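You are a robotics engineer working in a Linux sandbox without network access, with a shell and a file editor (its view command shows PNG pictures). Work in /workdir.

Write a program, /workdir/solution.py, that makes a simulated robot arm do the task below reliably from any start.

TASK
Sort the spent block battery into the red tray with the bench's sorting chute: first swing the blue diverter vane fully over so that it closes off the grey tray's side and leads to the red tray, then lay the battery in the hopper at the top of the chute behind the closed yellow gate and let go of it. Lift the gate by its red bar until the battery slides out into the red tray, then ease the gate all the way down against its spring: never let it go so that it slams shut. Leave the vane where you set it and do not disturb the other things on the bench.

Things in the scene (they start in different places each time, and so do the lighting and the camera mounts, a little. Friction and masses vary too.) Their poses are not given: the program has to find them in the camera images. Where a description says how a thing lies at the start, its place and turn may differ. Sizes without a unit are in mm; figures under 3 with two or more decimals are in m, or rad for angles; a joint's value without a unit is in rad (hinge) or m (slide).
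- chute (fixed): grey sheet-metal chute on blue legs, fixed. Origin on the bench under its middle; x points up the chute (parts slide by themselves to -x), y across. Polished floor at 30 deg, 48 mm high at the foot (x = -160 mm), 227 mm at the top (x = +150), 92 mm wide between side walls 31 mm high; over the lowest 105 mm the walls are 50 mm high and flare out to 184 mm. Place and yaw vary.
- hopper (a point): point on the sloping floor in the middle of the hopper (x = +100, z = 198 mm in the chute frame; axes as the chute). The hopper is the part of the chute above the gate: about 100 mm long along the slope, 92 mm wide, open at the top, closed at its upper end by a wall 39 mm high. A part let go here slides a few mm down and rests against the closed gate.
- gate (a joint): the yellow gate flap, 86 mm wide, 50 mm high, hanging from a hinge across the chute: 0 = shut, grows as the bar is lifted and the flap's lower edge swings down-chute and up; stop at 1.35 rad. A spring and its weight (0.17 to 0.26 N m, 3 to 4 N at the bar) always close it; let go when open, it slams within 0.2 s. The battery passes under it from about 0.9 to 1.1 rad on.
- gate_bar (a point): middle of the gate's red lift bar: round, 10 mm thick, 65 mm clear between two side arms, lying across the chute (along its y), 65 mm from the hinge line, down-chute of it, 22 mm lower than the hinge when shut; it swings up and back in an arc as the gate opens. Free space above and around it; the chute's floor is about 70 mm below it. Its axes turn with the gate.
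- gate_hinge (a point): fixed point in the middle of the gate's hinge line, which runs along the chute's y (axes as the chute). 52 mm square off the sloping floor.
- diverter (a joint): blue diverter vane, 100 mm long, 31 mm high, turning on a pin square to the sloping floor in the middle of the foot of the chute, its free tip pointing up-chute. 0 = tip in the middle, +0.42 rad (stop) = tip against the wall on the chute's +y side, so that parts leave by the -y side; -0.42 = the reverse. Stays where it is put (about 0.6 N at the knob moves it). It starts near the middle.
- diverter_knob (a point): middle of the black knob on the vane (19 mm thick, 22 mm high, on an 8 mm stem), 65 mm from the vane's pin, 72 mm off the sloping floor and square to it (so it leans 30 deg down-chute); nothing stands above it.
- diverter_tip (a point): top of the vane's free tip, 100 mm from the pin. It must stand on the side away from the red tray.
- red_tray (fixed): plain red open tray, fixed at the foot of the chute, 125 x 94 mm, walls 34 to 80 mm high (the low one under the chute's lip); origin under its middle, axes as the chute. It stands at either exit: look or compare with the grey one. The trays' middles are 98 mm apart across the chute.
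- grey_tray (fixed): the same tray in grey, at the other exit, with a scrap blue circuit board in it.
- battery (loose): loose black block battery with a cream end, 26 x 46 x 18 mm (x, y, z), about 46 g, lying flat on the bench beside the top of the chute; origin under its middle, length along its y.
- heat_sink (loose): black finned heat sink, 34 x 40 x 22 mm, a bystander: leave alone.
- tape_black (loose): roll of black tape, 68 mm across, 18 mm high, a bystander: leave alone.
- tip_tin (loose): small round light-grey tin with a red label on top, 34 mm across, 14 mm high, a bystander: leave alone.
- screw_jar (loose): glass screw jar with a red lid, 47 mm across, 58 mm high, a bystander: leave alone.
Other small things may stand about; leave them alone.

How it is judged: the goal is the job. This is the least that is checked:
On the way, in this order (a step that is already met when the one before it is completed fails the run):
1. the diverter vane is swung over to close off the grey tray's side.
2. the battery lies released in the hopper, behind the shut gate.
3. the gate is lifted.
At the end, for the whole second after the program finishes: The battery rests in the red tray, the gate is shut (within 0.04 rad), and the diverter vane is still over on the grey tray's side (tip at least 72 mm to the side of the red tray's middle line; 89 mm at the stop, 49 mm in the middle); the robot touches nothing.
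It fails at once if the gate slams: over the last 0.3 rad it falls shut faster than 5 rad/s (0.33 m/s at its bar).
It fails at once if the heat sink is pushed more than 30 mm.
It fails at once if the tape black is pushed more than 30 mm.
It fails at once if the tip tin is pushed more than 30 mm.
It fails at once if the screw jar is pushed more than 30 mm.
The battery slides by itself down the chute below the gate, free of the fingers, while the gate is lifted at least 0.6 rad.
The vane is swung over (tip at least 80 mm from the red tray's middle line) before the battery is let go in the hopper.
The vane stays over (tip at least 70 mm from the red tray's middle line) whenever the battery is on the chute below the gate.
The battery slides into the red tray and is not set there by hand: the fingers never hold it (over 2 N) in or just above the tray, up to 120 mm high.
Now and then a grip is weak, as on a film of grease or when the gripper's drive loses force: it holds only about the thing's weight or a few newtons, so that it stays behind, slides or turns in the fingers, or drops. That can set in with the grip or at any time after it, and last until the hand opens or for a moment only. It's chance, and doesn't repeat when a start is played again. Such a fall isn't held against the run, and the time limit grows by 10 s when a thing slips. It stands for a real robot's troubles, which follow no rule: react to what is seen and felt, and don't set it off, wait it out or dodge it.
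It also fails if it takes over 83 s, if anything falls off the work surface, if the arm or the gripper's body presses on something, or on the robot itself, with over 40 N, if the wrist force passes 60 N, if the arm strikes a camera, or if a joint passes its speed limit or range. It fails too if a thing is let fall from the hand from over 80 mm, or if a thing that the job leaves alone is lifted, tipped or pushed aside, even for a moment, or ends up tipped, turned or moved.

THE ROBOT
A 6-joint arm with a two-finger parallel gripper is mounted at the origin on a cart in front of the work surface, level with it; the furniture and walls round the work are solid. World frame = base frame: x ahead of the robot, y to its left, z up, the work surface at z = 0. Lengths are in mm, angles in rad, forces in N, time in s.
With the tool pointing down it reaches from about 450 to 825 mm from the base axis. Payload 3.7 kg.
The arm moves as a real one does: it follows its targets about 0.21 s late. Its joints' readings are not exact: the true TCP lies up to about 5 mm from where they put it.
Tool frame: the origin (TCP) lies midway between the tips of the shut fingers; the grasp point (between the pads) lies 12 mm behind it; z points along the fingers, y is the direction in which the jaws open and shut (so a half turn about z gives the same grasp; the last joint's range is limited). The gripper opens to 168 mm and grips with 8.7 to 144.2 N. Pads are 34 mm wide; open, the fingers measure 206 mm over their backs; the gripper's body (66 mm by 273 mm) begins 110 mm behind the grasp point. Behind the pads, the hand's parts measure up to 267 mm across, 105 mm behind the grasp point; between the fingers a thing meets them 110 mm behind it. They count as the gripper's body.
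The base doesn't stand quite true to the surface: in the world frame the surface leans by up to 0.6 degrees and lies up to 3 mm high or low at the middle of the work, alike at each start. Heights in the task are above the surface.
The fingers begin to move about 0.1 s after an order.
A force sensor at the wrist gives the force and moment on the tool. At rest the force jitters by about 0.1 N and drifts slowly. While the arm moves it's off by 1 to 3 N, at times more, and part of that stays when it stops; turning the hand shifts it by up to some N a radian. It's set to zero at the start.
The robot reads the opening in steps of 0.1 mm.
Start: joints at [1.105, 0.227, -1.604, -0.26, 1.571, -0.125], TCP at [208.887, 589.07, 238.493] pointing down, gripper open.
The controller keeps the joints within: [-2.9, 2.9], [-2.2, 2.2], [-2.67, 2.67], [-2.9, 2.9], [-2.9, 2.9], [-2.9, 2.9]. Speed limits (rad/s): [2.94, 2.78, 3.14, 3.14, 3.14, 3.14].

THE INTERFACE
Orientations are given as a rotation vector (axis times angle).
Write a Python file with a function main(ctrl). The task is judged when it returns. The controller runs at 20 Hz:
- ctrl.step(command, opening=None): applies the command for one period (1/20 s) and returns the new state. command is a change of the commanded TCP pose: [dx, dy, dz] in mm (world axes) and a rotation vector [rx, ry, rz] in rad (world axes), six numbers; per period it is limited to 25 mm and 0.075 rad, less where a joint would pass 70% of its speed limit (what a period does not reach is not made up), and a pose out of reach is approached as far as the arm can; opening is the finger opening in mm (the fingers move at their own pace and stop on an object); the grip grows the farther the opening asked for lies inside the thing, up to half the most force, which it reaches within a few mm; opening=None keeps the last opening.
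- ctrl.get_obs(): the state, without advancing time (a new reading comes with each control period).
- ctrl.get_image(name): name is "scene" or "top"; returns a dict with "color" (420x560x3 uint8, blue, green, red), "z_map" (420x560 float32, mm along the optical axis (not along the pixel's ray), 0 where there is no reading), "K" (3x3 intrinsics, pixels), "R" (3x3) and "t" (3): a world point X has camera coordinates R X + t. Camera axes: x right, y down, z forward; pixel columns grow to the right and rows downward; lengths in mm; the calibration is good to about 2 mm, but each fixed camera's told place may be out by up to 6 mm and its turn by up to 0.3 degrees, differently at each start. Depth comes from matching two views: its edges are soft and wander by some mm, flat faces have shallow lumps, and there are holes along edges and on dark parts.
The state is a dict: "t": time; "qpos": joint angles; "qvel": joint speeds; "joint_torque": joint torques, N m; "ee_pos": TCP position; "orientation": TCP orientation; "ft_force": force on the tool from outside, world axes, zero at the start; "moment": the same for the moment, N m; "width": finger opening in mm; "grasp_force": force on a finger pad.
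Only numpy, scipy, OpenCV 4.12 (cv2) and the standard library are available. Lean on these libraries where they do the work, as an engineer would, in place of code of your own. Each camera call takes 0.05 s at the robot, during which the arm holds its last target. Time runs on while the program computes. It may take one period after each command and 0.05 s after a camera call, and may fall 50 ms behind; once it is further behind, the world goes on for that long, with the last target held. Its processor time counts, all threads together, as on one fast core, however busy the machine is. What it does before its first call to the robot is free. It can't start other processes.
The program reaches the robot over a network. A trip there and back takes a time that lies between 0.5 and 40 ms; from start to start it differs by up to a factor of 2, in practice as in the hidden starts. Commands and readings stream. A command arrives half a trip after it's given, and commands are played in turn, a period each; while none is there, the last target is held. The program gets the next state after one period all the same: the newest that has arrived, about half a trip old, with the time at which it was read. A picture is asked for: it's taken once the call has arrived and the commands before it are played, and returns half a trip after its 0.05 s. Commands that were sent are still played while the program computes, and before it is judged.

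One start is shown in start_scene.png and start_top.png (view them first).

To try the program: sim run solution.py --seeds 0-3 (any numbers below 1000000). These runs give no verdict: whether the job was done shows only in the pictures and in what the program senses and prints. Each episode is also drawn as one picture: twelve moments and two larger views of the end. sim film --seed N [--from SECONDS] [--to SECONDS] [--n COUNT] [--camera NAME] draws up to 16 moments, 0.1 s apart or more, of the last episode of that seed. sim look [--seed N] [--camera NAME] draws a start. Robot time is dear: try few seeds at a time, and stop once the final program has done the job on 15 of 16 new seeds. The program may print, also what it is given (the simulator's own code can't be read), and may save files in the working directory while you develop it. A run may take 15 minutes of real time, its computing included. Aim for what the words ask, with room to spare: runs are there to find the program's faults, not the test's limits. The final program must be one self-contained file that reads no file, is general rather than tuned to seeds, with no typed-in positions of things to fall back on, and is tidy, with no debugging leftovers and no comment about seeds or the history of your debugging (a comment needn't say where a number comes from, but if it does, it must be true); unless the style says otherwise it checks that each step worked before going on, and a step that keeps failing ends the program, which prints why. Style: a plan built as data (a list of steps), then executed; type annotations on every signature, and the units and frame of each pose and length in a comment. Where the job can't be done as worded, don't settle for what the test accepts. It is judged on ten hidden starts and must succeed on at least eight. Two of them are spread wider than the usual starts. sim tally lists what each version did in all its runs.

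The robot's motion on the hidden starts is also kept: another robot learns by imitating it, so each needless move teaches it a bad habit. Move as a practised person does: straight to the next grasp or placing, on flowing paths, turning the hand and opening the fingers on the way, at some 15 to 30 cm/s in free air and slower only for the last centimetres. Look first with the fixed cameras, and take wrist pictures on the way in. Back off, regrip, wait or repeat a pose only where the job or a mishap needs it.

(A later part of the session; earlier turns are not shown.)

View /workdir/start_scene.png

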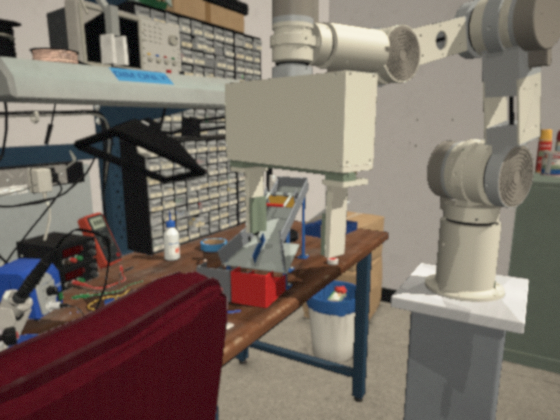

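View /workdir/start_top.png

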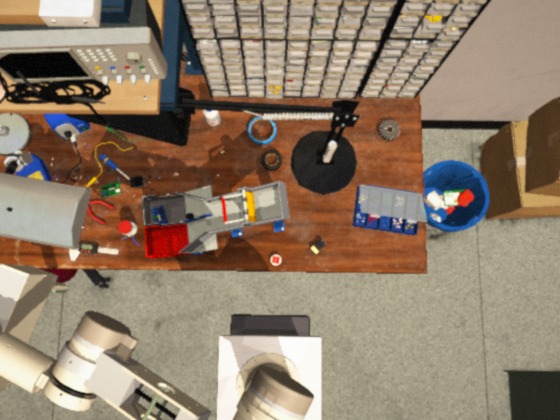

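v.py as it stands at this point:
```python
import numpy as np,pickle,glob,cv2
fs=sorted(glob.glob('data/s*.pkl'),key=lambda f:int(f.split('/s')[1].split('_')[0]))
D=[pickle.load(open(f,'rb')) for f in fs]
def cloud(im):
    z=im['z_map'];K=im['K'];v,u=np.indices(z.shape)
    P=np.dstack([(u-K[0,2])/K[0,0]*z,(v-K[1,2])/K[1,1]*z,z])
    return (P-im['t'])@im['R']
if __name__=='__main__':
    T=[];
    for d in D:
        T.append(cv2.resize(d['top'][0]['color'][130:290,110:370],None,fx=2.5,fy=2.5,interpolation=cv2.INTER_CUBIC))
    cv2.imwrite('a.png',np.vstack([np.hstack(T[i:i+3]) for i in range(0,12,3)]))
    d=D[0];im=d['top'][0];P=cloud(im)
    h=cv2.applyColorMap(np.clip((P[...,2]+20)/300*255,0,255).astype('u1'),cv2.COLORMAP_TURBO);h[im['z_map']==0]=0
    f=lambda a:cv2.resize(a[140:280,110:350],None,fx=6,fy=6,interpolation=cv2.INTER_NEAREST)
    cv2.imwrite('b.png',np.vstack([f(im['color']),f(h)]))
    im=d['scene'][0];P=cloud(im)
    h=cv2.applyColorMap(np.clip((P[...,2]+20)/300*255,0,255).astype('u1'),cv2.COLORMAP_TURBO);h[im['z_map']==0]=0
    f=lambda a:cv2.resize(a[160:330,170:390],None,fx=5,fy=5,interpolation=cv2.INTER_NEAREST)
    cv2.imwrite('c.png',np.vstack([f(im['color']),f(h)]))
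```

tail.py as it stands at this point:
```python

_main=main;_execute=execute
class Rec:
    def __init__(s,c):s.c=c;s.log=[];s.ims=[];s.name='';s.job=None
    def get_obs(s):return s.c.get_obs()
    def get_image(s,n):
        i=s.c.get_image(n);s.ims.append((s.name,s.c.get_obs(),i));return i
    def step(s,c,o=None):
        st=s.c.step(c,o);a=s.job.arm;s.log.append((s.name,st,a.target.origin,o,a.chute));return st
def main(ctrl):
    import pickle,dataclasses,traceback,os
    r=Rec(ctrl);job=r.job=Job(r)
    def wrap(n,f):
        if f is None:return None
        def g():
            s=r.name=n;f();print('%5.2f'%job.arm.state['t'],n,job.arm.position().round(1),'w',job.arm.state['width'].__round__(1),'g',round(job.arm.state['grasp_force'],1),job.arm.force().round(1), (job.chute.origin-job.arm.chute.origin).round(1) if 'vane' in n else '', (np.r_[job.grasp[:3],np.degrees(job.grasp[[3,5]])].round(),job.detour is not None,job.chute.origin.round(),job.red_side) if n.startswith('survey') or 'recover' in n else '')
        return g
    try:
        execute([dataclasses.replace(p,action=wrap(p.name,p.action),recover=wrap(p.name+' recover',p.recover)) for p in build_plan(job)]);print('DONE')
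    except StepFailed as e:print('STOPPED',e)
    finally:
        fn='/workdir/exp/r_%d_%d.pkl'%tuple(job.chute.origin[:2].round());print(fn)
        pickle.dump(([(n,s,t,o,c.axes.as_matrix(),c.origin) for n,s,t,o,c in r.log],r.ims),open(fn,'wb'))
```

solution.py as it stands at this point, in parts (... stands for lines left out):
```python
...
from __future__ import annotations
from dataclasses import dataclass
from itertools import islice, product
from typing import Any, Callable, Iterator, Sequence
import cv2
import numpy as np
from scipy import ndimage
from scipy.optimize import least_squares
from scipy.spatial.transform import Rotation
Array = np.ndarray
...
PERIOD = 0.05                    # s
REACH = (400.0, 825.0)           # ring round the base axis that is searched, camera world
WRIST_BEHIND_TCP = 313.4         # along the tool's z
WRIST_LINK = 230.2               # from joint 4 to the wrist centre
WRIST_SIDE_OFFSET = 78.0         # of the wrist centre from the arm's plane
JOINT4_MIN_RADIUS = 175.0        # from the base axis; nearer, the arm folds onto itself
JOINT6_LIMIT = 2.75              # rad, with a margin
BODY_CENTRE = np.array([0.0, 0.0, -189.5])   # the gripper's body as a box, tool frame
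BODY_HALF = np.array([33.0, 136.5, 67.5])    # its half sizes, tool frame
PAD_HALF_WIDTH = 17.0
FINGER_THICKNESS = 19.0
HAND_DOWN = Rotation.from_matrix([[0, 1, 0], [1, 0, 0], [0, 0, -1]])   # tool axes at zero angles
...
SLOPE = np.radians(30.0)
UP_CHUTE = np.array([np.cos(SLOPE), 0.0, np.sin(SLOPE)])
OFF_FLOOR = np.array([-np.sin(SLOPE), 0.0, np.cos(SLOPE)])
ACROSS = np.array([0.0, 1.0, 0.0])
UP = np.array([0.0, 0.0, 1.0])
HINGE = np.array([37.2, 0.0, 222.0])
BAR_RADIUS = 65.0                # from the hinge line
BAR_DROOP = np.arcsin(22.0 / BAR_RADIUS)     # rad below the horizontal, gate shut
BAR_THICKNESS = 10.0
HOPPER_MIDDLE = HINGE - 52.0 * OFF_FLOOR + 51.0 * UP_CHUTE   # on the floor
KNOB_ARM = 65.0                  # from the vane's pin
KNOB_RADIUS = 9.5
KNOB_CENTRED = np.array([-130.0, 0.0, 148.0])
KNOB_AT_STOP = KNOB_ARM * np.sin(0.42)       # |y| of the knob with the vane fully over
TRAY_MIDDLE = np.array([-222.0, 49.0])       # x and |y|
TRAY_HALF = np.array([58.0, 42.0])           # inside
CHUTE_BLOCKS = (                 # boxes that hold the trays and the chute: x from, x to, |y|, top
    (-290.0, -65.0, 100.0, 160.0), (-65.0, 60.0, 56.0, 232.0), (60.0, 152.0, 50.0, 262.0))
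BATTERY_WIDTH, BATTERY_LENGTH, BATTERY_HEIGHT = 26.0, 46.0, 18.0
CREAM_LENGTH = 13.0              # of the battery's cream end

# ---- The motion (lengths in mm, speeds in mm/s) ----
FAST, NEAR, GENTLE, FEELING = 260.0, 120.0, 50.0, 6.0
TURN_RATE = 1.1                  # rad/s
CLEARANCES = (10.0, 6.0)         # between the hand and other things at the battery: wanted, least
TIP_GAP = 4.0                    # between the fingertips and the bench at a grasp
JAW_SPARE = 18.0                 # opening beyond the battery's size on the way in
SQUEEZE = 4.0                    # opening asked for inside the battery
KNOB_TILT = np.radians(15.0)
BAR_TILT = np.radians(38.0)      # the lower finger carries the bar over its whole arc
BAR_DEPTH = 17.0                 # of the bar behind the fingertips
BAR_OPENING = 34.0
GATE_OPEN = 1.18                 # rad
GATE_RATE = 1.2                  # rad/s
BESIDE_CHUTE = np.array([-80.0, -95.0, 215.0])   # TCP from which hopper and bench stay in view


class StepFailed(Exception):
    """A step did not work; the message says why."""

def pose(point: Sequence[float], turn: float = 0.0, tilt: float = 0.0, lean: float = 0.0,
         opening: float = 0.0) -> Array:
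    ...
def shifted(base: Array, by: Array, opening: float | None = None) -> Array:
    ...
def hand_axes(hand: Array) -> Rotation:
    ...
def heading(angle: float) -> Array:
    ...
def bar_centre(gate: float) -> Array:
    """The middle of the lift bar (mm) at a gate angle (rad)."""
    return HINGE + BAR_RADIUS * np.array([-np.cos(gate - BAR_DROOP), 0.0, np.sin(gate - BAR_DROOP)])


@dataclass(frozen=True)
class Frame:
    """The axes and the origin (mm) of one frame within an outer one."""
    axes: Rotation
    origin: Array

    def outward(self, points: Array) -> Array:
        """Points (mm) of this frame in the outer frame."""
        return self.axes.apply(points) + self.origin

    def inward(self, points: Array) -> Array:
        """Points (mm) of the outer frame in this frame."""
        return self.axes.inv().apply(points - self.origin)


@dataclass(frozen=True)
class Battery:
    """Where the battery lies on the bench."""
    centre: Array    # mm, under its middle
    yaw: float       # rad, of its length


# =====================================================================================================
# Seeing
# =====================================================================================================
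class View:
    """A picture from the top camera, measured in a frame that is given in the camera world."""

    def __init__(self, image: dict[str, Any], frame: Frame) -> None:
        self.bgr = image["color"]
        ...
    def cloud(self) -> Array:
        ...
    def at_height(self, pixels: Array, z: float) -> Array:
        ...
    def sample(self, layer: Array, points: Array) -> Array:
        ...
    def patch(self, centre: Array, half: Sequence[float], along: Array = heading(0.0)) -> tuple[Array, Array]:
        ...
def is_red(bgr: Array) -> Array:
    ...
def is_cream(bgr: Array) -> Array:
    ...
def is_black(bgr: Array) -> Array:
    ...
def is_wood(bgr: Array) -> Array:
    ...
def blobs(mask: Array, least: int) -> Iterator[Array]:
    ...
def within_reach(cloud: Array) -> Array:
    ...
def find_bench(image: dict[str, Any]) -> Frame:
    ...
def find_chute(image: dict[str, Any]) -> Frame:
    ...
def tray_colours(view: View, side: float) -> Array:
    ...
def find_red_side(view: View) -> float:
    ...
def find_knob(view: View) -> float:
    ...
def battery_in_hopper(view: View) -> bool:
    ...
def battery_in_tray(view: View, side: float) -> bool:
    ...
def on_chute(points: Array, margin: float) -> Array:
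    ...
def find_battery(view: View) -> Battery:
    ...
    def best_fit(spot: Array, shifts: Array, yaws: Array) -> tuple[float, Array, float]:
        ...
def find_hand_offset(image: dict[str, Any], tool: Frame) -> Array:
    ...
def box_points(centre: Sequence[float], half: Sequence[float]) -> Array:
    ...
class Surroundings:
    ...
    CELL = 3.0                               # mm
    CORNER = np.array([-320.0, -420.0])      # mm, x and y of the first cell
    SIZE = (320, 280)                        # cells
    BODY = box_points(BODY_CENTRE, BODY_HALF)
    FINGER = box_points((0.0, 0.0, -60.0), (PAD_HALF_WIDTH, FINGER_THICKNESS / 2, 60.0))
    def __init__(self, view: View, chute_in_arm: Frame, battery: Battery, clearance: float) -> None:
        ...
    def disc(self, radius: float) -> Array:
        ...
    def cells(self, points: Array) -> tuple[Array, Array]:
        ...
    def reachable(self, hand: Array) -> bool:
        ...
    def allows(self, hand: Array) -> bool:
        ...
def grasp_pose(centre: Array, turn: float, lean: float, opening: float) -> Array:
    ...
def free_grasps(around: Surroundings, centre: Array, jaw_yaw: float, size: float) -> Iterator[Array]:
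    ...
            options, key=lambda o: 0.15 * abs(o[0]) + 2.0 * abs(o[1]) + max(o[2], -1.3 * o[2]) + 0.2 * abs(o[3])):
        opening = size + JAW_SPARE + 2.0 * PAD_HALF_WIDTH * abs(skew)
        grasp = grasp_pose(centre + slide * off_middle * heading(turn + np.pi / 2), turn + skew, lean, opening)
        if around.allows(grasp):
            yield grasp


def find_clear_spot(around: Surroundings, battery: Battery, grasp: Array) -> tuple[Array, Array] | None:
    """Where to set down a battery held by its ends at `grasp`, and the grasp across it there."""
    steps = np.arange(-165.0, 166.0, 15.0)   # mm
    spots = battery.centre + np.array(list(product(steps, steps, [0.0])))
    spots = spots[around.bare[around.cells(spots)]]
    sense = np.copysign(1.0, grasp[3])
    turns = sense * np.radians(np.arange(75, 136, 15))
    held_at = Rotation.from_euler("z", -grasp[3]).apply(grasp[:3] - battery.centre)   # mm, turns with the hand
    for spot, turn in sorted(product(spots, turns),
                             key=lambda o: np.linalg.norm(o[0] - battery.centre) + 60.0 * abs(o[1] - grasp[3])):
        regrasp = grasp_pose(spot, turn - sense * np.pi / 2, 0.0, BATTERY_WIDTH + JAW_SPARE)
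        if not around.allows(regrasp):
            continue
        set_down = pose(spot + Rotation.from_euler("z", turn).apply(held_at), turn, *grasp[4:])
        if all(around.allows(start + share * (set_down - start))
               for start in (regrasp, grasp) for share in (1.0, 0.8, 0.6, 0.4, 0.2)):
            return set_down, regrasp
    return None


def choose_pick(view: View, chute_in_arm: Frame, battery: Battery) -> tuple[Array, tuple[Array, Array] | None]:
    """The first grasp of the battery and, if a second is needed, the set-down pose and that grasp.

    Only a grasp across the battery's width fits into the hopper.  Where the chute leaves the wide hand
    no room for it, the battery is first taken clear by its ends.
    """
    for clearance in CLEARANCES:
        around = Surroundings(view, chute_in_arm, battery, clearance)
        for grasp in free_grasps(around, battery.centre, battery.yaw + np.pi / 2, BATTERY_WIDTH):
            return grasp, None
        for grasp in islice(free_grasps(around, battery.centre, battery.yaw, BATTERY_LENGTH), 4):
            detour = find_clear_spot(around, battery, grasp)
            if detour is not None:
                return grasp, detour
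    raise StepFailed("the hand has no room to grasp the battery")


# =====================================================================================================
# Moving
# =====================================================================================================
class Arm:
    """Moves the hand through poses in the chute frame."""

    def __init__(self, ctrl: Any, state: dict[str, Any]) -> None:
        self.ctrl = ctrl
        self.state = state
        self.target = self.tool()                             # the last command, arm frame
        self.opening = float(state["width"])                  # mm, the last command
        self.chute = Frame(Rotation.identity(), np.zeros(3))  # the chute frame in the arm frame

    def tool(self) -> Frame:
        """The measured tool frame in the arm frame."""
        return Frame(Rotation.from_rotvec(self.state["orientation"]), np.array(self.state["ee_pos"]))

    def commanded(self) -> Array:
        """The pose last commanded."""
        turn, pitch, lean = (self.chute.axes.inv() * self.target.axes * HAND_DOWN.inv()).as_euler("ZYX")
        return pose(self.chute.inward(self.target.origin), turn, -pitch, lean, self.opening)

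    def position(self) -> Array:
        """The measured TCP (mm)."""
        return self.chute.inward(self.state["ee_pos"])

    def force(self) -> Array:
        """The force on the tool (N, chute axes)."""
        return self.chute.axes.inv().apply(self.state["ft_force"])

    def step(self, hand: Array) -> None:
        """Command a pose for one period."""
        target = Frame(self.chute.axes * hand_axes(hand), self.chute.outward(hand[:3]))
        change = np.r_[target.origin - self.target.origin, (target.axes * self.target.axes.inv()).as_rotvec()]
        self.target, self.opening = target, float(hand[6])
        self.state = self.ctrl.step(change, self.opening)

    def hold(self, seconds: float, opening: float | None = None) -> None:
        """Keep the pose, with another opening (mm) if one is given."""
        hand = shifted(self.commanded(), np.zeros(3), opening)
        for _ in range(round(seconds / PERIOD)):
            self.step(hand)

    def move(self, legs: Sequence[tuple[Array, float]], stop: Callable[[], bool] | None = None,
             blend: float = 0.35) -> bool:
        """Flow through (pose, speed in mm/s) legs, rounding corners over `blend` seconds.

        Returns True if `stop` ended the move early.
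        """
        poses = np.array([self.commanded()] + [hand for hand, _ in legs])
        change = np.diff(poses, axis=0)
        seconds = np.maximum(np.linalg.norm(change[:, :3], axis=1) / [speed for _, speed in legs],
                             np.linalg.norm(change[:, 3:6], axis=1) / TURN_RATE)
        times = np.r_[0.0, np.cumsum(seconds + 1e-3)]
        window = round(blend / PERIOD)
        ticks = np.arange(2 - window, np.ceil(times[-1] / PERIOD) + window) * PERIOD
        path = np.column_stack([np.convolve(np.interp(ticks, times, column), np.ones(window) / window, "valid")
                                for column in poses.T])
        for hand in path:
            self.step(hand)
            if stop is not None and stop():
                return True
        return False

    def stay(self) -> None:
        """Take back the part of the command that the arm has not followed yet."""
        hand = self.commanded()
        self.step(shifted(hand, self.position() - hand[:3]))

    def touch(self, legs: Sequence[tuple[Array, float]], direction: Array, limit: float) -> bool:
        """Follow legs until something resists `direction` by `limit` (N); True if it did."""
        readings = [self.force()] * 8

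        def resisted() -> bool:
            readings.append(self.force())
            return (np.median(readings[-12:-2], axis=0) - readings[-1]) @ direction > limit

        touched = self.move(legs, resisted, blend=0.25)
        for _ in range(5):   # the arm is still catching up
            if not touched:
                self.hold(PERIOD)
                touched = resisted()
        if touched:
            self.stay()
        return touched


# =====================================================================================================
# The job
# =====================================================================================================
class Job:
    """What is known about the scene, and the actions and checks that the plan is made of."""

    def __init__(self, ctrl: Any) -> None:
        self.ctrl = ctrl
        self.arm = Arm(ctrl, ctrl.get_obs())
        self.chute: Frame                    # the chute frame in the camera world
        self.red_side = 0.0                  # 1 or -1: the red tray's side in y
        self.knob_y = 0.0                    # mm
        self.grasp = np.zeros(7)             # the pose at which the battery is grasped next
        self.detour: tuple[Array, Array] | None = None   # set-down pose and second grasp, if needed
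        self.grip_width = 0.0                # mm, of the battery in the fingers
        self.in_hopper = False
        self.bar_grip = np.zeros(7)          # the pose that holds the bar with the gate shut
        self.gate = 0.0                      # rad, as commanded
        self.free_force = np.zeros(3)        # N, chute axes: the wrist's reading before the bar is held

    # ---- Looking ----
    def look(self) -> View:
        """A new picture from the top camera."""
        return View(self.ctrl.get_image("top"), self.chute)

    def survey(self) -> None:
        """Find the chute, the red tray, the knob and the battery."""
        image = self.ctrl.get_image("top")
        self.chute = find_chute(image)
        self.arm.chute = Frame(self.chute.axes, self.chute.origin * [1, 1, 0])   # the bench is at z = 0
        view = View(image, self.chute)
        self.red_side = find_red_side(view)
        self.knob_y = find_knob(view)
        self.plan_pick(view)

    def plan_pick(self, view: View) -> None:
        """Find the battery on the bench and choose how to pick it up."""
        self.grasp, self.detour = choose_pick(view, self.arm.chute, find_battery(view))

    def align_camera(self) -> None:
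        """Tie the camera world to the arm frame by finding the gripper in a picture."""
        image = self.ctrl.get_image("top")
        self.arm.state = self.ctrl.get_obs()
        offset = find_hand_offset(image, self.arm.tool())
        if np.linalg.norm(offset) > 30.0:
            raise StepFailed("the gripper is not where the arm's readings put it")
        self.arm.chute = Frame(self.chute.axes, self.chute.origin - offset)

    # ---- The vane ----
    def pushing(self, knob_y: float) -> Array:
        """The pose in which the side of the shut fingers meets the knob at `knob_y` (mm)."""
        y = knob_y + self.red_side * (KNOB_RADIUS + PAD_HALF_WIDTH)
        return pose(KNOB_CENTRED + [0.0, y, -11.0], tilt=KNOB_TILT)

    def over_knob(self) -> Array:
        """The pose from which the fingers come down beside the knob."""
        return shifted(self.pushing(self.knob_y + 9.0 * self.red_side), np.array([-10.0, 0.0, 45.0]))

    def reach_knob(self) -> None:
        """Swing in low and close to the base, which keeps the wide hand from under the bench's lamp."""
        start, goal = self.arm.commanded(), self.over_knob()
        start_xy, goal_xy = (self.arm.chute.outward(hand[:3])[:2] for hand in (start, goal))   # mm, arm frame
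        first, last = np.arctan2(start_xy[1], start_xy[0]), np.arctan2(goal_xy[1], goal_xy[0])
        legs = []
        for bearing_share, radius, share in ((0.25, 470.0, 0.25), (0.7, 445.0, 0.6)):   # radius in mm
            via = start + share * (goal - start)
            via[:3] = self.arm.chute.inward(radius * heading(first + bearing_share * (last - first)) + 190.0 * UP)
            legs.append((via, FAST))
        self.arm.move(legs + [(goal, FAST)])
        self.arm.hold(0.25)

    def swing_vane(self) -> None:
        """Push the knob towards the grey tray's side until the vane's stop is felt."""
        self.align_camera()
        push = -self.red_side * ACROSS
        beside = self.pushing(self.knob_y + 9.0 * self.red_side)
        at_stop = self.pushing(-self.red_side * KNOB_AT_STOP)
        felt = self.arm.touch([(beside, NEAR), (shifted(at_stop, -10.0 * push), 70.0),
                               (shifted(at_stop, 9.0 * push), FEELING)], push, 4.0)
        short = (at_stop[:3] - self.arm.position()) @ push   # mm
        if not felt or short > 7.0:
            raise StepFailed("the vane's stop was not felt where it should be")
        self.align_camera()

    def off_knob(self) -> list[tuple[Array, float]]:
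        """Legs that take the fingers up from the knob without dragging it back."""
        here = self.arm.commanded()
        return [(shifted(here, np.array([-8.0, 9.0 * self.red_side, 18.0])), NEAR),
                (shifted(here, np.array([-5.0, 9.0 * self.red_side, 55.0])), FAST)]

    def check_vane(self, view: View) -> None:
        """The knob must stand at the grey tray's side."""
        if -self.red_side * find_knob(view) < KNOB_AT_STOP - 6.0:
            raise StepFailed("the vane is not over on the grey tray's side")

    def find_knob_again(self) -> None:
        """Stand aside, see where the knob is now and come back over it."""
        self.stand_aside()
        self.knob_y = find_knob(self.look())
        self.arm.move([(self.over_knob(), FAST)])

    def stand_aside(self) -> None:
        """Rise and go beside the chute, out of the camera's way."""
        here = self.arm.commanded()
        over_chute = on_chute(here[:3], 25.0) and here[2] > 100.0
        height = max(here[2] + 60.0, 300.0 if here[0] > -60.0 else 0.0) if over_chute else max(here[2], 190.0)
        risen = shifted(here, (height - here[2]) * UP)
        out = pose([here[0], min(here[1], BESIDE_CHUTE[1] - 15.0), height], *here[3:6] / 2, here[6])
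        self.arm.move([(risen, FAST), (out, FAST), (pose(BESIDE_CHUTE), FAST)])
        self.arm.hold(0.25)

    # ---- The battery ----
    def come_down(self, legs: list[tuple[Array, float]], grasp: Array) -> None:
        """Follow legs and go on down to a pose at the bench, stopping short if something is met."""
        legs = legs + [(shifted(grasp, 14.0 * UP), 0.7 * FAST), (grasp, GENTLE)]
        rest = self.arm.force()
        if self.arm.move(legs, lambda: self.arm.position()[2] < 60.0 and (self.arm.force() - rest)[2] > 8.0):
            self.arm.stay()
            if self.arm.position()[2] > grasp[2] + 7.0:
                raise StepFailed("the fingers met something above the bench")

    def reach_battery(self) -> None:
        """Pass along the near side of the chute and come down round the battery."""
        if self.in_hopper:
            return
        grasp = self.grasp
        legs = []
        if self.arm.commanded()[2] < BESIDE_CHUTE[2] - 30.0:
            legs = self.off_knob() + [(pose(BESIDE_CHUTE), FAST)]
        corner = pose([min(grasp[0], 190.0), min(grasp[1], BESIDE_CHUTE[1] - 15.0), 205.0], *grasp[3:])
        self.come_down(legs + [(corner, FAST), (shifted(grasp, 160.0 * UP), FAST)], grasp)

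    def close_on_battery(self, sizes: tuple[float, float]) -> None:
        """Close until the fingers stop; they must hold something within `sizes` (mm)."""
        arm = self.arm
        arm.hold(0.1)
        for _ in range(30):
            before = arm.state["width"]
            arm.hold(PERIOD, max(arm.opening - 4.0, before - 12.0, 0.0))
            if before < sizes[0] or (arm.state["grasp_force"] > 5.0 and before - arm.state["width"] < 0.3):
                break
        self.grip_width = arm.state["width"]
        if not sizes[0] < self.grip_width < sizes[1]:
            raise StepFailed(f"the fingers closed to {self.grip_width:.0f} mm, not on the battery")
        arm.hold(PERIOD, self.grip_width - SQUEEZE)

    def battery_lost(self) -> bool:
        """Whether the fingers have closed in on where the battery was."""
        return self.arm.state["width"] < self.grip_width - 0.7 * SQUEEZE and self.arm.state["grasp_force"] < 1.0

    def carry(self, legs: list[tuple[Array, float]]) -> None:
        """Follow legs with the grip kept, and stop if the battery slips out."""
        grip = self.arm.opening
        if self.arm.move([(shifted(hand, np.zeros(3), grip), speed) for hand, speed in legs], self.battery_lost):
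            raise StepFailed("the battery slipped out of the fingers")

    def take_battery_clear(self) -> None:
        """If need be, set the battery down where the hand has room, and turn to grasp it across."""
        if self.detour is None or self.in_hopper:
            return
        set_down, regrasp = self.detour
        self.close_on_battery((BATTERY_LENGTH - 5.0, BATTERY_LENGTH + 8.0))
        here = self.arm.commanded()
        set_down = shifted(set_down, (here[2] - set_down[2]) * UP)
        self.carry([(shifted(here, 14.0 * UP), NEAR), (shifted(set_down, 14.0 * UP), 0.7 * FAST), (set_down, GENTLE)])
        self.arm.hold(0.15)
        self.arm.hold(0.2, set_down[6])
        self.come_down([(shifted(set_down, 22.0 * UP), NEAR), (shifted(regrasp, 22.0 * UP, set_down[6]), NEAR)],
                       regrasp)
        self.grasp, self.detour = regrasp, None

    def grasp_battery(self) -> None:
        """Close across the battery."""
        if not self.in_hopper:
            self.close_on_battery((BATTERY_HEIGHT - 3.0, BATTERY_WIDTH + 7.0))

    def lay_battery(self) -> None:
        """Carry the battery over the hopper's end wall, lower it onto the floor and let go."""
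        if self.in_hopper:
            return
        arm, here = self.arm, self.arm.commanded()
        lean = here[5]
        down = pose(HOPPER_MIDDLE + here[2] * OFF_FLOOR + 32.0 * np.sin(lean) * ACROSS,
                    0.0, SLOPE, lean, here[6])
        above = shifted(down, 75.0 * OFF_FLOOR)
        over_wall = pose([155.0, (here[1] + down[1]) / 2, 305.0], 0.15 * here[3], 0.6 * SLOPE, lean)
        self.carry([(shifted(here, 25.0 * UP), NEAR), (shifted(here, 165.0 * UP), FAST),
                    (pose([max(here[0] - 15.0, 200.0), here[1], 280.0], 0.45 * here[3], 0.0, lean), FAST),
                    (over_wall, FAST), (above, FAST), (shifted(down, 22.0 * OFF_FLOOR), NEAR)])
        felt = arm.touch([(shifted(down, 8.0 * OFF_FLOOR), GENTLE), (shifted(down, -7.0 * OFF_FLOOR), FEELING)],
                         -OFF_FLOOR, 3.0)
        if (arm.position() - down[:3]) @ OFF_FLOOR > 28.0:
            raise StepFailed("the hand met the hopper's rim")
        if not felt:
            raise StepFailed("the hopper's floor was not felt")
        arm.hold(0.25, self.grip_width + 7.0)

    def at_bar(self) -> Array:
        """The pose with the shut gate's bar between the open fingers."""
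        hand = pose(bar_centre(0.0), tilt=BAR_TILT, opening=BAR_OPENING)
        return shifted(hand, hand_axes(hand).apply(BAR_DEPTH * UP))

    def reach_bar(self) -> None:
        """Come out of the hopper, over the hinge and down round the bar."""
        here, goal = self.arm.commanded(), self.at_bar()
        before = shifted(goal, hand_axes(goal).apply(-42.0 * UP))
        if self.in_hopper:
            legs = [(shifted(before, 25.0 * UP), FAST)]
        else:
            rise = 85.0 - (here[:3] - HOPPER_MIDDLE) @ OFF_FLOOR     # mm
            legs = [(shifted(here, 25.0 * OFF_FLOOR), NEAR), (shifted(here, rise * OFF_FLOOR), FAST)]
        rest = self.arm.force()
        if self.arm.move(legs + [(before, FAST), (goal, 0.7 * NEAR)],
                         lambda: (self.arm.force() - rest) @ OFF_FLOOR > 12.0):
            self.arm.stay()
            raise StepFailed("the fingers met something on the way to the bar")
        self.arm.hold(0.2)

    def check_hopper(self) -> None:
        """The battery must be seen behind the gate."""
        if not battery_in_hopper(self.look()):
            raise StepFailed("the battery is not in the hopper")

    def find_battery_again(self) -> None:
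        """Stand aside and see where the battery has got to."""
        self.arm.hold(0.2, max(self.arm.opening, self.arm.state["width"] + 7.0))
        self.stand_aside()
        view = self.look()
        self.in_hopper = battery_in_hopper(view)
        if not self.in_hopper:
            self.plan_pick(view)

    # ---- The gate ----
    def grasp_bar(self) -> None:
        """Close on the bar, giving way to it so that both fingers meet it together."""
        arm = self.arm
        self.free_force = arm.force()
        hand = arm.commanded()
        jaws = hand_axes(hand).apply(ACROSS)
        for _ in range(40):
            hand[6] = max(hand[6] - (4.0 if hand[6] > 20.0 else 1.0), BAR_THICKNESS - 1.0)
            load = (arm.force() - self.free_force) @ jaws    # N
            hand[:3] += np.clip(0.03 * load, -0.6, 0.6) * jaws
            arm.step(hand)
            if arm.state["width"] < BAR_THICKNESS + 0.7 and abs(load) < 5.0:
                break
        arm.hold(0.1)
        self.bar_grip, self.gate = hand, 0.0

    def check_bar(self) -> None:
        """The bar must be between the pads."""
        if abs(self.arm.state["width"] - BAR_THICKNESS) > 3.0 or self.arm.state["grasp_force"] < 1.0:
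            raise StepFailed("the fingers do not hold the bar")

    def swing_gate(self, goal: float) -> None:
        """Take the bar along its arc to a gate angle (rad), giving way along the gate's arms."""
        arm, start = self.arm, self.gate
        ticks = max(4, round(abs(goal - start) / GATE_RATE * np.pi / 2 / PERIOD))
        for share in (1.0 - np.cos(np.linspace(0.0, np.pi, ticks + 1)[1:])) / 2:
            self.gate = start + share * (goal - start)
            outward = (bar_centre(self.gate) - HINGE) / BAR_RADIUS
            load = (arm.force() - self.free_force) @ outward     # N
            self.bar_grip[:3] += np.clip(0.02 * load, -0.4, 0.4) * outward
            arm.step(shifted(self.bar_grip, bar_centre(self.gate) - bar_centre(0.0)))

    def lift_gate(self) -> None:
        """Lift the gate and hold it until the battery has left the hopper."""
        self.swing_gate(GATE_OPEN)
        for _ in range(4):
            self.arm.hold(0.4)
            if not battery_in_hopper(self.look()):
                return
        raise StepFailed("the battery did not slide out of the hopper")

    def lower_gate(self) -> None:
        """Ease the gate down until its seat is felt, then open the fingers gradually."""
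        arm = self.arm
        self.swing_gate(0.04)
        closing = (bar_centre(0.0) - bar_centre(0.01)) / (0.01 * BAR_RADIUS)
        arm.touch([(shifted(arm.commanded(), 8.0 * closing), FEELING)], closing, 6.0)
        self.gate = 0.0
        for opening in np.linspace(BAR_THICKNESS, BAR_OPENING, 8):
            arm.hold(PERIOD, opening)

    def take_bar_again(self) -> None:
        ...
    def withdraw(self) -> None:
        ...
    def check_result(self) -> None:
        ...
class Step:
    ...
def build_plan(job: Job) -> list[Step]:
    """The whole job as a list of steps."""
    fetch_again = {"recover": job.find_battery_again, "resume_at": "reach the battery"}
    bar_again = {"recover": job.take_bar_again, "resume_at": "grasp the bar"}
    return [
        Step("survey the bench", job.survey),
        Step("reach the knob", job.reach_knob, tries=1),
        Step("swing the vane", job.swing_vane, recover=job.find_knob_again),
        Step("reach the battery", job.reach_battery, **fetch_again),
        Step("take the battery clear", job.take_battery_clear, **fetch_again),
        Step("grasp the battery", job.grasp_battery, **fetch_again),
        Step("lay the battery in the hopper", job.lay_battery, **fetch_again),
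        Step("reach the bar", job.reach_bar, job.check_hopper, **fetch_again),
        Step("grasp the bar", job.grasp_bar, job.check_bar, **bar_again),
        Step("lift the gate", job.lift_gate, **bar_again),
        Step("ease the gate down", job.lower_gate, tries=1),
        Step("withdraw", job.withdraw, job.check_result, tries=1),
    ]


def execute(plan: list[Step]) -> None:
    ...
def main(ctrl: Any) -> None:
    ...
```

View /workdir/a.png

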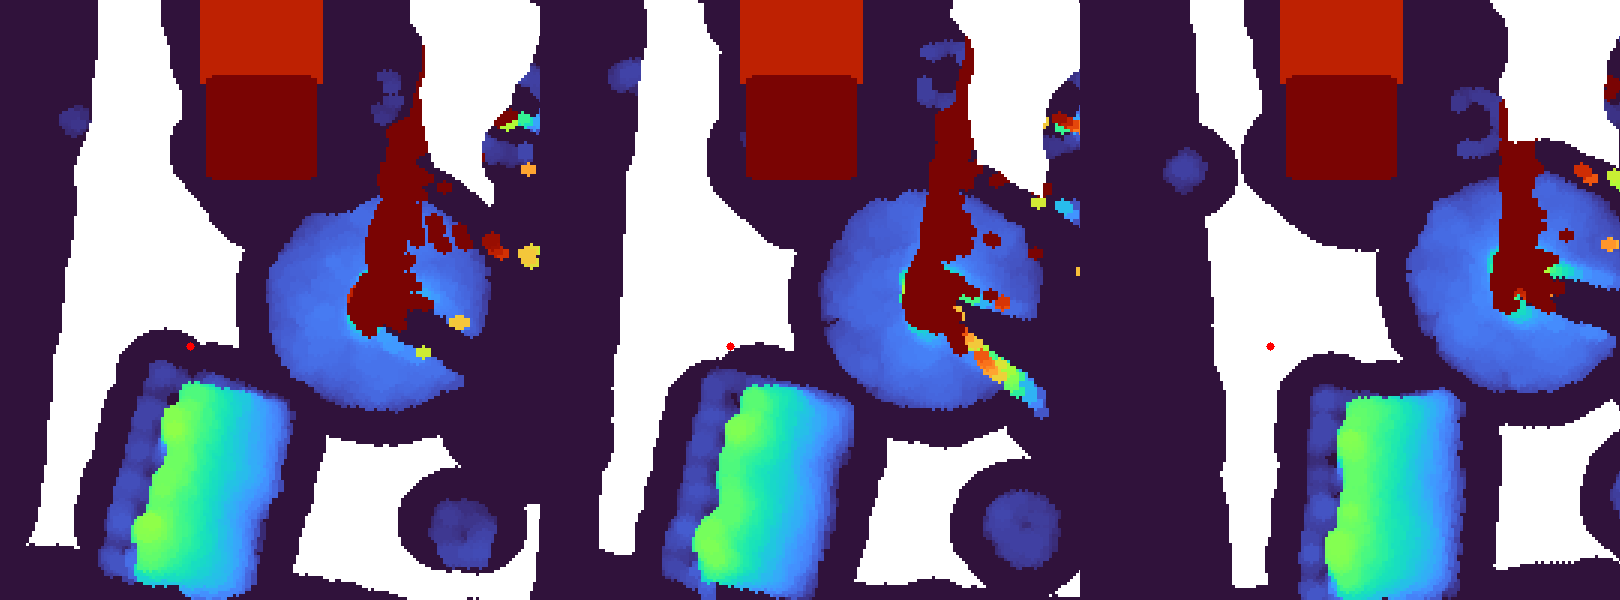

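```bash
cd /workdir; python3 - <<'E'
s=open('solution.py').read()
def rep(a,b):
    global s
    assert s.count(a)==1,(s.count(a),a);s=s.replace(a,b)
def between(a,b,new):
    global s
    i=s.index(a);j=s.index(b,i);s=s[:i]+new+s[j:]
rep("FAST, NEAR, GENTLE, FEELING = 260.0, 120.0, 50.0, 6.0","FAST, NEAR, GENTLE = 260.0, 120.0, 50.0\nFEEL_SOFT, FEEL_HARD = 14.0, 8.0   # towards a contact that a light grip softens, and a rigid one")
rep("TIP_GAP = 4.0 ","TIP_GAP = 6.0 ")
rep("SQUEEZE = 4.0                    # opening asked for inside the battery","SQUEEZE = 4.0                    # opening asked for inside the battery, for carrying it\nLIGHT_SQUEEZE = 0.25             # the same for setting it down: it can yield between the pads\nBAR_GRIP = 9.35                  # opening asked for on the bar: it can turn between the pads\nHOPPER_LEAN = np.radians(-10.0)  # the hand leans no farther from the robot at the hopper")
rep("BAR_DEPTH = 17.0","BAR_DEPTH = 22.0")
rep('''    yaw: float       # rad, of its length
''','''    yaw: float       # rad, of its length


@dataclass(frozen=True)
class Pick:
    """How the battery is picked up."""
    grasp: Array                     # pose
    centre: Array                    # mm, under the battery's middle
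    set_down: Array | None = None    # pose, if the battery is only taken clear by its ends
    then: Pick | None = None         # the pick that follows in that case
''')
rep("grasp: Array) -> tuple[Array, Array] | None:\n    \"\"\"Where to set down a battery held by its ends at `grasp`, and the grasp across it there.\"\"\"","grasp: Array) -> Pick | None:\n    \"\"\"The pick that takes a battery by its ends at `grasp` to where it can be grasped across.\"\"\"")
rep("            return set_down, regrasp\n","            return Pick(grasp, battery.centre, set_down, Pick(regrasp, spot))\n")
rep("-> tuple[Array, tuple[Array, Array] | None]:\n    \"\"\"The first grasp of the battery and, if a second is needed, the set-down pose and that grasp.","-> Pick:\n    \"\"\"The plainest way to pick the battery up.")
rep("return grasp, None","return Pick(grasp, battery.centre)")
rep('''            detour = find_clear_spot(around, battery, grasp)
            if detour is not None:
                return grasp, detour
    raise StepFailed("the hand has no room to grasp the battery")
''','''            pick = find_clear_spot(around, battery, grasp)
            if pick is not None:
                return pick
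    raise StepFailed("the hand has no room to grasp the battery")


def hopper_pose(held: Array, centre: Array) -> Array:
    """The pose that rests on the hopper's floor a battery that lay at `centre` (mm) when grasped at `held`."""
    ends = centre + np.outer([-0.5, 0.5], heading(held[3] + np.pi / 2)) * BATTERY_LENGTH   # of its underside
    hand = pose(np.zeros(3), 0.0, SLOPE, max(held[5], HOPPER_LEAN), held[6])
    ends = (hand_axes(hand) * hand_axes(held).inv()).apply(ends - held[:3])               # mm from the TCP
    across = 0.5 * (32.0 * np.sin(hand[5]) - ends[:, 1].mean())   # between centring battery and fingers
    return shifted(hand, HOPPER_MIDDLE - (ends @ OFF_FLOOR).min() * OFF_FLOOR + across * ACROSS)
''')
between("    def stay(self)","    def touch(",'''    def stay(self, back: Array = np.zeros(3)) -> None:
        """Take back the part of the command that the arm has not followed yet, and `back` (mm) more."""
        hand = self.commanded()
        self.step(shifted(hand, self.position() - hand[:3] + back))

''')
rep("        if touched:\n            self.stay()","        if touched:\n            self.stay(-0.5 * direction)")
between("        self.grasp = np.zeros(7) ","        self.grip_width","        self.pick: Pick\n        self.offsets: list[Array] = []       # mm, base axes: readings of camera world less arm frame\n")
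rep("        self.free_force = np.zeros(3)        # N, chute axes: the wrist's reading before the bar is held\n","")
rep("self.grasp, self.detour = choose_pick","self.pick = choose_pick")
rep("        self.arm.chute = Frame(self.chute.axes, self.chute.origin - offset)","        self.offsets.append(offset)\n        self.arm.chute = Frame(self.chute.axes, self.chute.origin - np.mean(self.offsets, axis=0))")
rep("-10.0 * push), 70.0)","-8.0 * push), 70.0)");rep("9.0 * push), FEELING)], push, 4.0)","9.0 * push), FEEL_HARD)], push, 3.5)")
between("    def check_vane","    def find_knob_again",'''    def check_vane(self) -> None:
        """The knob must be seen at the grey tray's side, once the hand is out of the way."""
        if not self.in_hopper and -self.red_side * find_knob(self.look()) < KNOB_AT_STOP - 7.0:
            raise StepFailed("the vane is not over on the grey tray's side")

''')
between("    def stand_aside","    # ---- The battery",'''    def stand_aside(self) -> None:
        """Rise and go beside the chute, out of the camera's way."""
        here = self.arm.commanded()
        if on_chute(here[:3], 0.0):
            risen = shifted(here, hand_axes(here).apply(-70.0 * UP))
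        else:
            risen = shifted(here, max(0.0, 190.0 - here[2]) * UP)
        out = pose([risen[0], min(risen[1], BESIDE_CHUTE[1] - 15.0), risen[2] + 15.0], *here[3:6] / 2, here[6])
        self.arm.move([(risen, FAST), (out, FAST), (pose(BESIDE_CHUTE), FAST)])
        self.arm.hold(0.25)

''')
rep("        grasp = self.grasp\n","        grasp = self.pick.grasp\n")
between("    def close_on_battery","    def at_bar",'''    def close_on_battery(self, sizes: tuple[float, float]) -> None:
        """Close on something within `sizes` (mm); a grip that feels weak is taken afresh."""
        arm = self.arm
        for _ in range(3):
            for _ in range(30):
                before = arm.state["width"]
                arm.hold(PERIOD, max(arm.opening - 4.0, before - 14.0, 0.0))
                stalled = before - arm.opening > 12.0 or arm.state["grasp_force"] > 5.0
                if before < sizes[0] or (stalled and before - arm.state["width"] < 0.3):
                    break
            self.grip_width = arm.state["width"]
            if not sizes[0] < self.grip_width < sizes[1]:
                raise StepFailed(f"the fingers closed to {self.grip_width:.0f} mm, not on the battery")
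            if arm.state["grasp_force"] > 5.0:
                arm.hold(PERIOD, self.grip_width - SQUEEZE)
                return
            arm.hold(0.35, self.grip_width + 8.0)
        raise StepFailed("the grip on the battery stays weak")

    def battery_lost(self) -> bool:
        """Whether the fingers have closed in on where the battery was."""
        return self.arm.state["width"] < self.grip_width - 0.7 * SQUEEZE and self.arm.state["grasp_force"] < 1.0

    def carry(self, legs: list[tuple[Array, float]]) -> None:
        """Follow legs with the grip kept, and stop if the battery slips out."""
        grip = self.arm.opening
        if self.arm.move([(shifted(hand, np.zeros(3), grip), speed) for hand, speed in legs], self.battery_lost):
            raise StepFailed("the battery slipped out of the fingers")

    def ease_grip(self) -> float:
        """Hold the battery lightly for setting it down; returns that opening (mm)."""
        self.arm.opening = self.arm.state["width"] - LIGHT_SQUEEZE
        return self.arm.opening

    def take_battery_clear(self) -> None:
        """If need be, set the battery down where the hand has room, and turn to grasp it across."""
        set_down, then = self.pick.set_down, self.pick.then
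        if self.in_hopper or set_down is None or then is None:
            return
        self.close_on_battery((BATTERY_LENGTH - 5.0, BATTERY_LENGTH + 8.0))
        here = self.arm.commanded()
        set_down = shifted(set_down, (here[2] + 1.0 - set_down[2]) * UP)
        self.carry([(shifted(here, 12.0 * UP), NEAR), (shifted(set_down, 12.0 * UP), 0.7 * FAST)])
        self.arm.move([(shifted(set_down, np.zeros(3), self.ease_grip()), GENTLE)], blend=0.2)
        self.arm.hold(0.2)
        self.arm.hold(0.15, set_down[6])
        self.come_down([(shifted(set_down, 20.0 * UP), NEAR), (shifted(then.grasp, 20.0 * UP, set_down[6]), NEAR)],
                       then.grasp)
        self.pick = then

    def grasp_battery(self) -> None:
        """Close across the battery."""
        if not self.in_hopper:
            self.close_on_battery((BATTERY_HEIGHT - 3.0, BATTERY_WIDTH + 7.0))

    def lay_battery(self) -> None:
        """Carry the battery over the hopper's end wall, lower it onto the floor and let go."""
        if self.in_hopper:
            return
        arm, here = self.arm, self.arm.commanded()
        down = hopper_pose(here, self.pick.centre)
        risen = pose([max(here[0] - 15.0, 205.0), here[1], 285.0], 0.45 * here[3], 0.0, (here[5] + down[5]) / 2)
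        over_wall = pose([155.0, (here[1] + down[1]) / 2, 312.0], 0.15 * here[3], 0.6 * SLOPE, down[5])
        self.carry([(shifted(here, 25.0 * UP), NEAR), (shifted(here, 165.0 * UP), FAST), (risen, FAST),
                    (over_wall, FAST), (shifted(down, 75.0 * OFF_FLOOR), FAST),
                    (shifted(down, 24.0 * OFF_FLOOR), 0.7 * FAST)])
        grip = self.ease_grip()
        felt = arm.touch([(shifted(down, 5.0 * OFF_FLOOR, grip), GENTLE),
                          (shifted(down, -10.0 * OFF_FLOOR, grip), FEEL_SOFT)], -OFF_FLOOR, 3.0)
        if not felt:
            raise StepFailed("the hopper's floor was not felt")
        arm.hold(0.2, self.grip_width + 7.0)

''')
between("    def grasp_bar","    def check_bar",'''    def grasp_bar(self) -> None:
        """Close on the bar, giving way to it so that both fingers meet it together."""
        arm = self.arm
        rest, hand = arm.force(), arm.commanded()
        jaws = hand_axes(hand).apply(ACROSS)
        for _ in range(40):
            hand[6] = max(hand[6] - (4.0 if hand[6] > 20.0 else 1.0), BAR_GRIP)
            load = (arm.force() - rest) @ jaws    # N
            hand[:3] += np.clip(0.03 * load, -0.6, 0.6) * jaws
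            arm.step(hand)
            if arm.state["width"] < BAR_THICKNESS + 0.3 and abs(load) < 5.0:
                break
        arm.hold(0.1)
        self.bar_grip, self.gate = hand, 0.0

''')
between("    def swing_gate","    def lift_gate",'''    def swing_gate(self, goal: float) -> None:
        """Take the bar smoothly along its arc to a gate angle (rad)."""
        start = self.gate
        ticks = max(4, round(abs(goal - start) / GATE_RATE * np.pi / 2 / PERIOD))
        for share in (1.0 - np.cos(np.linspace(0.0, np.pi, ticks + 1)[1:])) / 2:
            self.gate = start + share * (goal - start)
            self.arm.step(shifted(self.bar_grip, bar_centre(self.gate) - bar_centre(0.0)))

''')
rep("GATE_RATE = 1.2                  # rad/s","GATE_RATE = 1.5                  # rad/s at the fastest")
rep("8.0 * closing), FEELING)], closing, 6.0)","9.0 * closing), FEEL_SOFT)], closing, 5.0)")
rep('''        Step("take the battery clear"''','''        Step("check the vane", job.check_vane, recover=job.find_knob_again, resume_at="swing the vane"),
        Step("take the battery clear"''')
open('solution.py','w').write(s)
t=open('tail.py').read()
t=t.replace("np.r_[job.grasp[:3],np.degrees(job.grasp[[3,5]])].round(),job.detour is not None","np.r_[job.pick.grasp[:3],np.degrees(job.pick.grasp[[3,5]])].round(),job.pick.then is not None").replace("(job.chute.origin-job.arm.chute.origin).round(1) if 'vane' in n","np.round(job.offsets,1).tolist() if 'swing' in n")
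t=t.replace("def main(ctrl):","def main(ctrl):\n    np.set_printoptions(suppress=True)")
open('tail.py','w').write(t)
E
cat > t4.py <<'E'
# offline sweep of commanded paths against the depth cloud and a chute model
from v import *
import solution as S,collections,sys
from scipy import ndimage as nd
np.set_printoptions(precision=0,suppress=True,linewidth=170)
rng=np.random.default_rng(int(sys.argv[1]) if len(sys.argv)>1 else 0)
def grid(xs,ys,zs):return np.stack(np.meshgrid(xs,ys,zs),-1).reshape(-1,3)
def slope(ss,ys,ns):g=grid(ss,ys,ns);return S.HINGE-52*S.OFF_FLOOR+g[:,:1]*S.UP_CHUTE+g[:,1:2]*S.ACROSS+g[:,2:]*S.OFF_FLOOR
A=lambda a,b:np.linspace(a,b,int(abs(b-a)/4)+2)
CH=np.vstack([slope(A(-150,101),[-48,48],A(-2,31)),slope([98,101],A(-48,48),A(-2,39)),slope([-4,4],A(-56,56),[48,56]),grid([115,140],[-48,48],A(0,205)),
  grid(A(-24,37),[-35,35],[0])+np.outer(np.tile(np.linspace(200,222,len(A(-24,37))),2),[0,0,1])])
BAR=grid([-29,-19],A(-38,38),[197,205])
class Fake:
    def __init__(s,o):s.o=dict(o)
    def get_obs(s):return s.o
    def step(s,c,o):
        a=s.job.arm;s.o=dict(s.o,ee_pos=a.target.origin,orientation=a.target.axes.as_rotvec(),width=o if s.w is None else s.w);s.log.append((s.name,a.commanded(),np.linalg.norm(c[:3]),np.linalg.norm(c[3:])));return s.o
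def sdf(P,c,h):q=abs(P-c)-h;return np.linalg.norm(np.maximum(q,0),axis=1)+np.minimum(q.max(1),0)
worst=collections.defaultdict(list)
for i,d in enumerate(D):
    im=d['top'][0];c=S.find_chute(im);v=S.View(im,c);b0=S.find_battery(v);fr=S.Frame(c.axes,c.origin*[1,1,0])
    P=v.cloud();z=np.nan_to_num(P[...,2],nan=-500);good=(nd.maximum_filter(z,3)-nd.minimum_filter(z,3)<40)&(z>15)&~S.on_chute(P,30)&(np.hypot(*(P[...,:2]-b0.centre[:2]).transpose(2,0,1))>40)
    W=c.outward(P[good].astype(float));W=W[(W[:,0]>365)&(W[:,0]<800)&(abs(W[:,1])<600)]
    W=np.vstack([W,grid([378,400,450,500,545],A(410,700),[450,490]),grid(A(378,545),[410],[450,490,525]),grid([678,700],A(-195,250),[405,445,480]),grid([675],[-160],A(0,480)),grid([668],A(210,300),A(260,450))])
    ENV=fr.inward(W)
    for k in range(12):
        b=b0 if k==0 else S.Battery(fr.inward(np.array([rng.uniform(420,530),rng.uniform(-220,-100),0]))*[1,1,0],rng.uniform(0,6.28))
        if b.centre[0]<190:continue
        try:pk=S.choose_pick(v,fr,b) if k==0 else None
        except S.StepFailed:continue
        if k:
            SS=S.Surroundings;S.Surroundings=lambda v,f,bb,cl:SS(v,f,b0,cl)
            try:pk=S.choose_pick(v,fr,b)
            except S.StepFailed:continue
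            finally:S.Surroundings=SS
        f=Fake(d['obs']);f.log=[];f.w=None;j=f.job=S.Job(f);j.chute=c;j.arm.chute=fr;j.red_side=S.find_red_side(v);j.knob_y=0;j.pick=pk
        j.align_camera=lambda:None
        def touch(legs,*a):
            last=legs[-1][0].copy();last[:3]=(legs[-2][0][:3]*2+last[:3])/3;j.arm.move(legs[:-1]+[(last,50)]);return True
        j.arm.touch=touch
        def close(sz):j.grip_width=26 if sz[0]<20 else 46;j.arm.hold(.05,j.grip_width)
        j.close_on_battery=close
        for n in 'reach_knob swing_vane reach_battery take_battery_clear grasp_battery lay_battery reach_bar withdraw'.split():f.name=n;getattr(j,n)()
        ar=S.Surroundings(v,fr,b0,10.) if k==0 else ar
        res={}
        for n,h,dp,dr in f.log:
            R=S.hand_axes(h)
            for nm,O in(('env',ENV),('chute',CH if n in('reach_bar','withdraw') else np.vstack([CH,BAR]))):
                O=O[np.linalg.norm(O-h[:3],axis=1)<430];L=R.inv().apply(O-h[:3]) if len(O) else np.ones((1,3))*999;fo=(h[6]+19)/2
                for pn,dd in(('body',min(sdf(L,S.BODY_CENTRE,S.BODY_HALF).min(),sdf(L,[0,0,-315],[30,30,62]).min())),('fing',min(sdf(L,[0,s*fo,-60],[17,9.5,60]).min() for s in(1,-1)))):
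                    res[n,nm,pn]=min(res.get((n,nm,pn),999),dd)
            if not ar.reachable(h):res[n,'reach','']=res.get((n,'reach',''),0)-1
        for kk,dd in res.items():worst[kk].append((round(dd),i,k,np.r_[pk.grasp[:2],np.degrees(pk.grasp[[3,5]])].round().tolist()))
for kk,l in worst.items():
    l.sort()
    if l[0][0]<25:print(kk,len(l),l[:3])
E
time python3 t4.py
```

```text
('reach_knob', 'env', 'body') 114 [(12, 0, 0, [211.0, -49.0, 60.0, 0.0]), (12, 0, 5, [197.0, 46.0, 89.0, 0.0]), (13, 5, 0, [197.0, -19.0, -74.0, -10.0])]
('reach_battery', 'env', 'body') 114 [(3, 0, 0, [211.0, -49.0, 60.0, 0.0]), (4, 5, 3, [212.0, 33.0, -36.0, -10.0]), (4, 5, 6, [217.0, 10.0, -39.0, -15.0])]
('reach_battery', 'env', 'fing') 114 [(-1, 5, 3, [212.0, 33.0, -36.0, -10.0]), (14, 8, 9, [303.0, 8.0, 51.0, -5.0]), (18, 1, 5, [287.0, -74.0, -46.0, 0.0])]
('reach_battery', 'chute', 'body') 114 [(9, 8, 0, [205.0, -33.0, 64.0, 0.0]), (9, 8, 11, [243.0, -17.0, -46.0, -10.0]), (10, 0, 5, [197.0, 46.0, 89.0, 0.0])]
('reach_battery', 'chute', 'fing') 114 [(3, 7, 7, [214.0, 54.0, -63.0, 0.0]), (4, 4, 0, [227.0, -37.0, -38.0, -30.0]), (4, 5, 3, [212.0, 33.0, -36.0, -10.0])]
('reach_battery', 'reach', '') 44 [(-30, 7, 3, [200.0, 50.0, 86.0, 5.0]), (-27, 7, 0, [227.0, -11.0, 76.0, 0.0]), (-26, 7, 2, [197.0, -29.0, 71.0, 5.0])]
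('grasp_battery', 'env', 'body') 114 [(3, 0, 0, [211.0, -49.0, 60.0, 0.0]), (4, 5, 6, [217.0, 10.0, -39.0, -15.0]), (4, 9, 11, [270.0, -91.0, 29.0, 0.0])]
('grasp_battery', 'env', 'fing') 114 [(11, 5, 3, [212.0, 33.0, -36.0, -10.0]), (20, 8, 8, [276.0, 20.0, -84.0, 0.0]), (22, 8, 9, [303.0, 8.0, 51.0, -5.0])]
('grasp_battery', 'chute', 'body') 114 [(10, 7, 2, [197.0, -29.0, 71.0, 5.0]), (11, 3, 11, [227.0, -115.0, -77.0, 0.0]), (11, 6, 4, [252.0, -75.0, 10.0, 0.0])]
('lay_battery', 'env', 'body') 114 [(-2, 6, 8, [203.0, 2.0, -44.0, -20.0]), (-1, 5, 3, [212.0, 33.0, -36.0, -10.0]), (3, 0, 0, [211.0, -49.0, 60.0, 0.0])]
('lay_battery', 'env', 'fing') 114 [(11, 5, 3, [212.0, 33.0, -36.0, -10.0]), (20, 8, 8, [276.0, 20.0, -84.0, 0.0]), (22, 8, 9, [303.0, 8.0, 51.0, -5.0])]
('lay_battery', 'chute', 'body') 114 [(9, 8, 11, [243.0, -17.0, -46.0, -10.0]), (10, 3, 7, [188.0, -142.0, 114.0, 30.0]), (10, 7, 2, [197.0, -29.0, 71.0, 5.0])]
('lay_battery', 'chute', 'fing') 114 [(11, 0, 0, [211.0, -49.0, 60.0, 0.0]), (11, 0, 5, [197.0, 46.0, 89.0, 0.0]), (11, 1, 0, [276.0, -70.0, 4.0, 25.0])]
('reach_bar', 'env', 'body') 114 [(18, 11, 0, [320.0, -12.0, 76.0, 0.0]), (18, 11, 1, [321.0, -69.0, -84.0, 0.0]), (18, 11, 2, [304.0, -35.0, 81.0, 0.0])]
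('reach_bar', 'chute', 'fing') 114 [(7, 1, 0, [276.0, -70.0, 4.0, 25.0]), (7, 1, 7, [194.0, -138.0, 111.0, 25.0]), (7, 3, 1, [242.0, -49.0, -6.0, 30.0])]
('withdraw', 'env', 'body') 114 [(23, 11, 0, [320.0, -12.0, 76.0, 0.0]), (23, 11, 1, [321.0, -69.0, -84.0, 0.0]), (23, 11, 2, [304.0, -35.0, 81.0, 0.0])]
('withdraw', 'chute', 'fing') 114 [(18, 0, 0, [211.0, -49.0, 60.0, 0.0]), (18, 0, 5, [197.0, 46.0, 89.0, 0.0]), (18, 1, 0, [276.0, -70.0, 4.0, 25.0])]
('take_battery_clear', 'env', 'body') 26 [(7, 7, 1, [201.0, 11.0, -76.0, -5.0]), (9, 2, 8, [282.0, 9.0, 82.0, 0.0]), (9, 6, 1, [239.0, 24.0, -65.0, 0.0])]
('take_battery_clear', 'env', 'fing') 26 [(0, 5, 0, [197.0, -19.0, -74.0, -10.0]), (5, 5, 11, [251.0, -17.0, -82.0, 0.0]), (9, 7, 1, [201.0, 11.0, -76.0, -5.0])]
('take_battery_clear', 'chute', 'body') 26 [(9, 8, 0, [205.0, -33.0, 64.0, 0.0]), (9, 11, 11, [226.0, -4.0, 64.0, 0.0]), (10, 0, 5, [197.0, 46.0, 89.0, 0.0])]
('take_battery_clear', 'chute', 'fing') 26 [(24, 4, 4, [195.0, -8.0, 64.0, 10.0]), (31, 7, 2, [197.0, -29.0, 71.0, 5.0]), (35, 7, 1, [201.0, 11.0, -76.0, -5.0])]
('lay_battery', 'reach', '') 5 [(-18, 3, 7, [188.0, -142.0, 114.0, 30.0]), (-15, 9, 8, [199.0, -142.0, 113.0, 25.0]), (-14, 1, 7, [194.0, -138.0, 111.0, 25.0])]

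real	0m56.388s
user	0m57.479s
sys	0m0.757s
```

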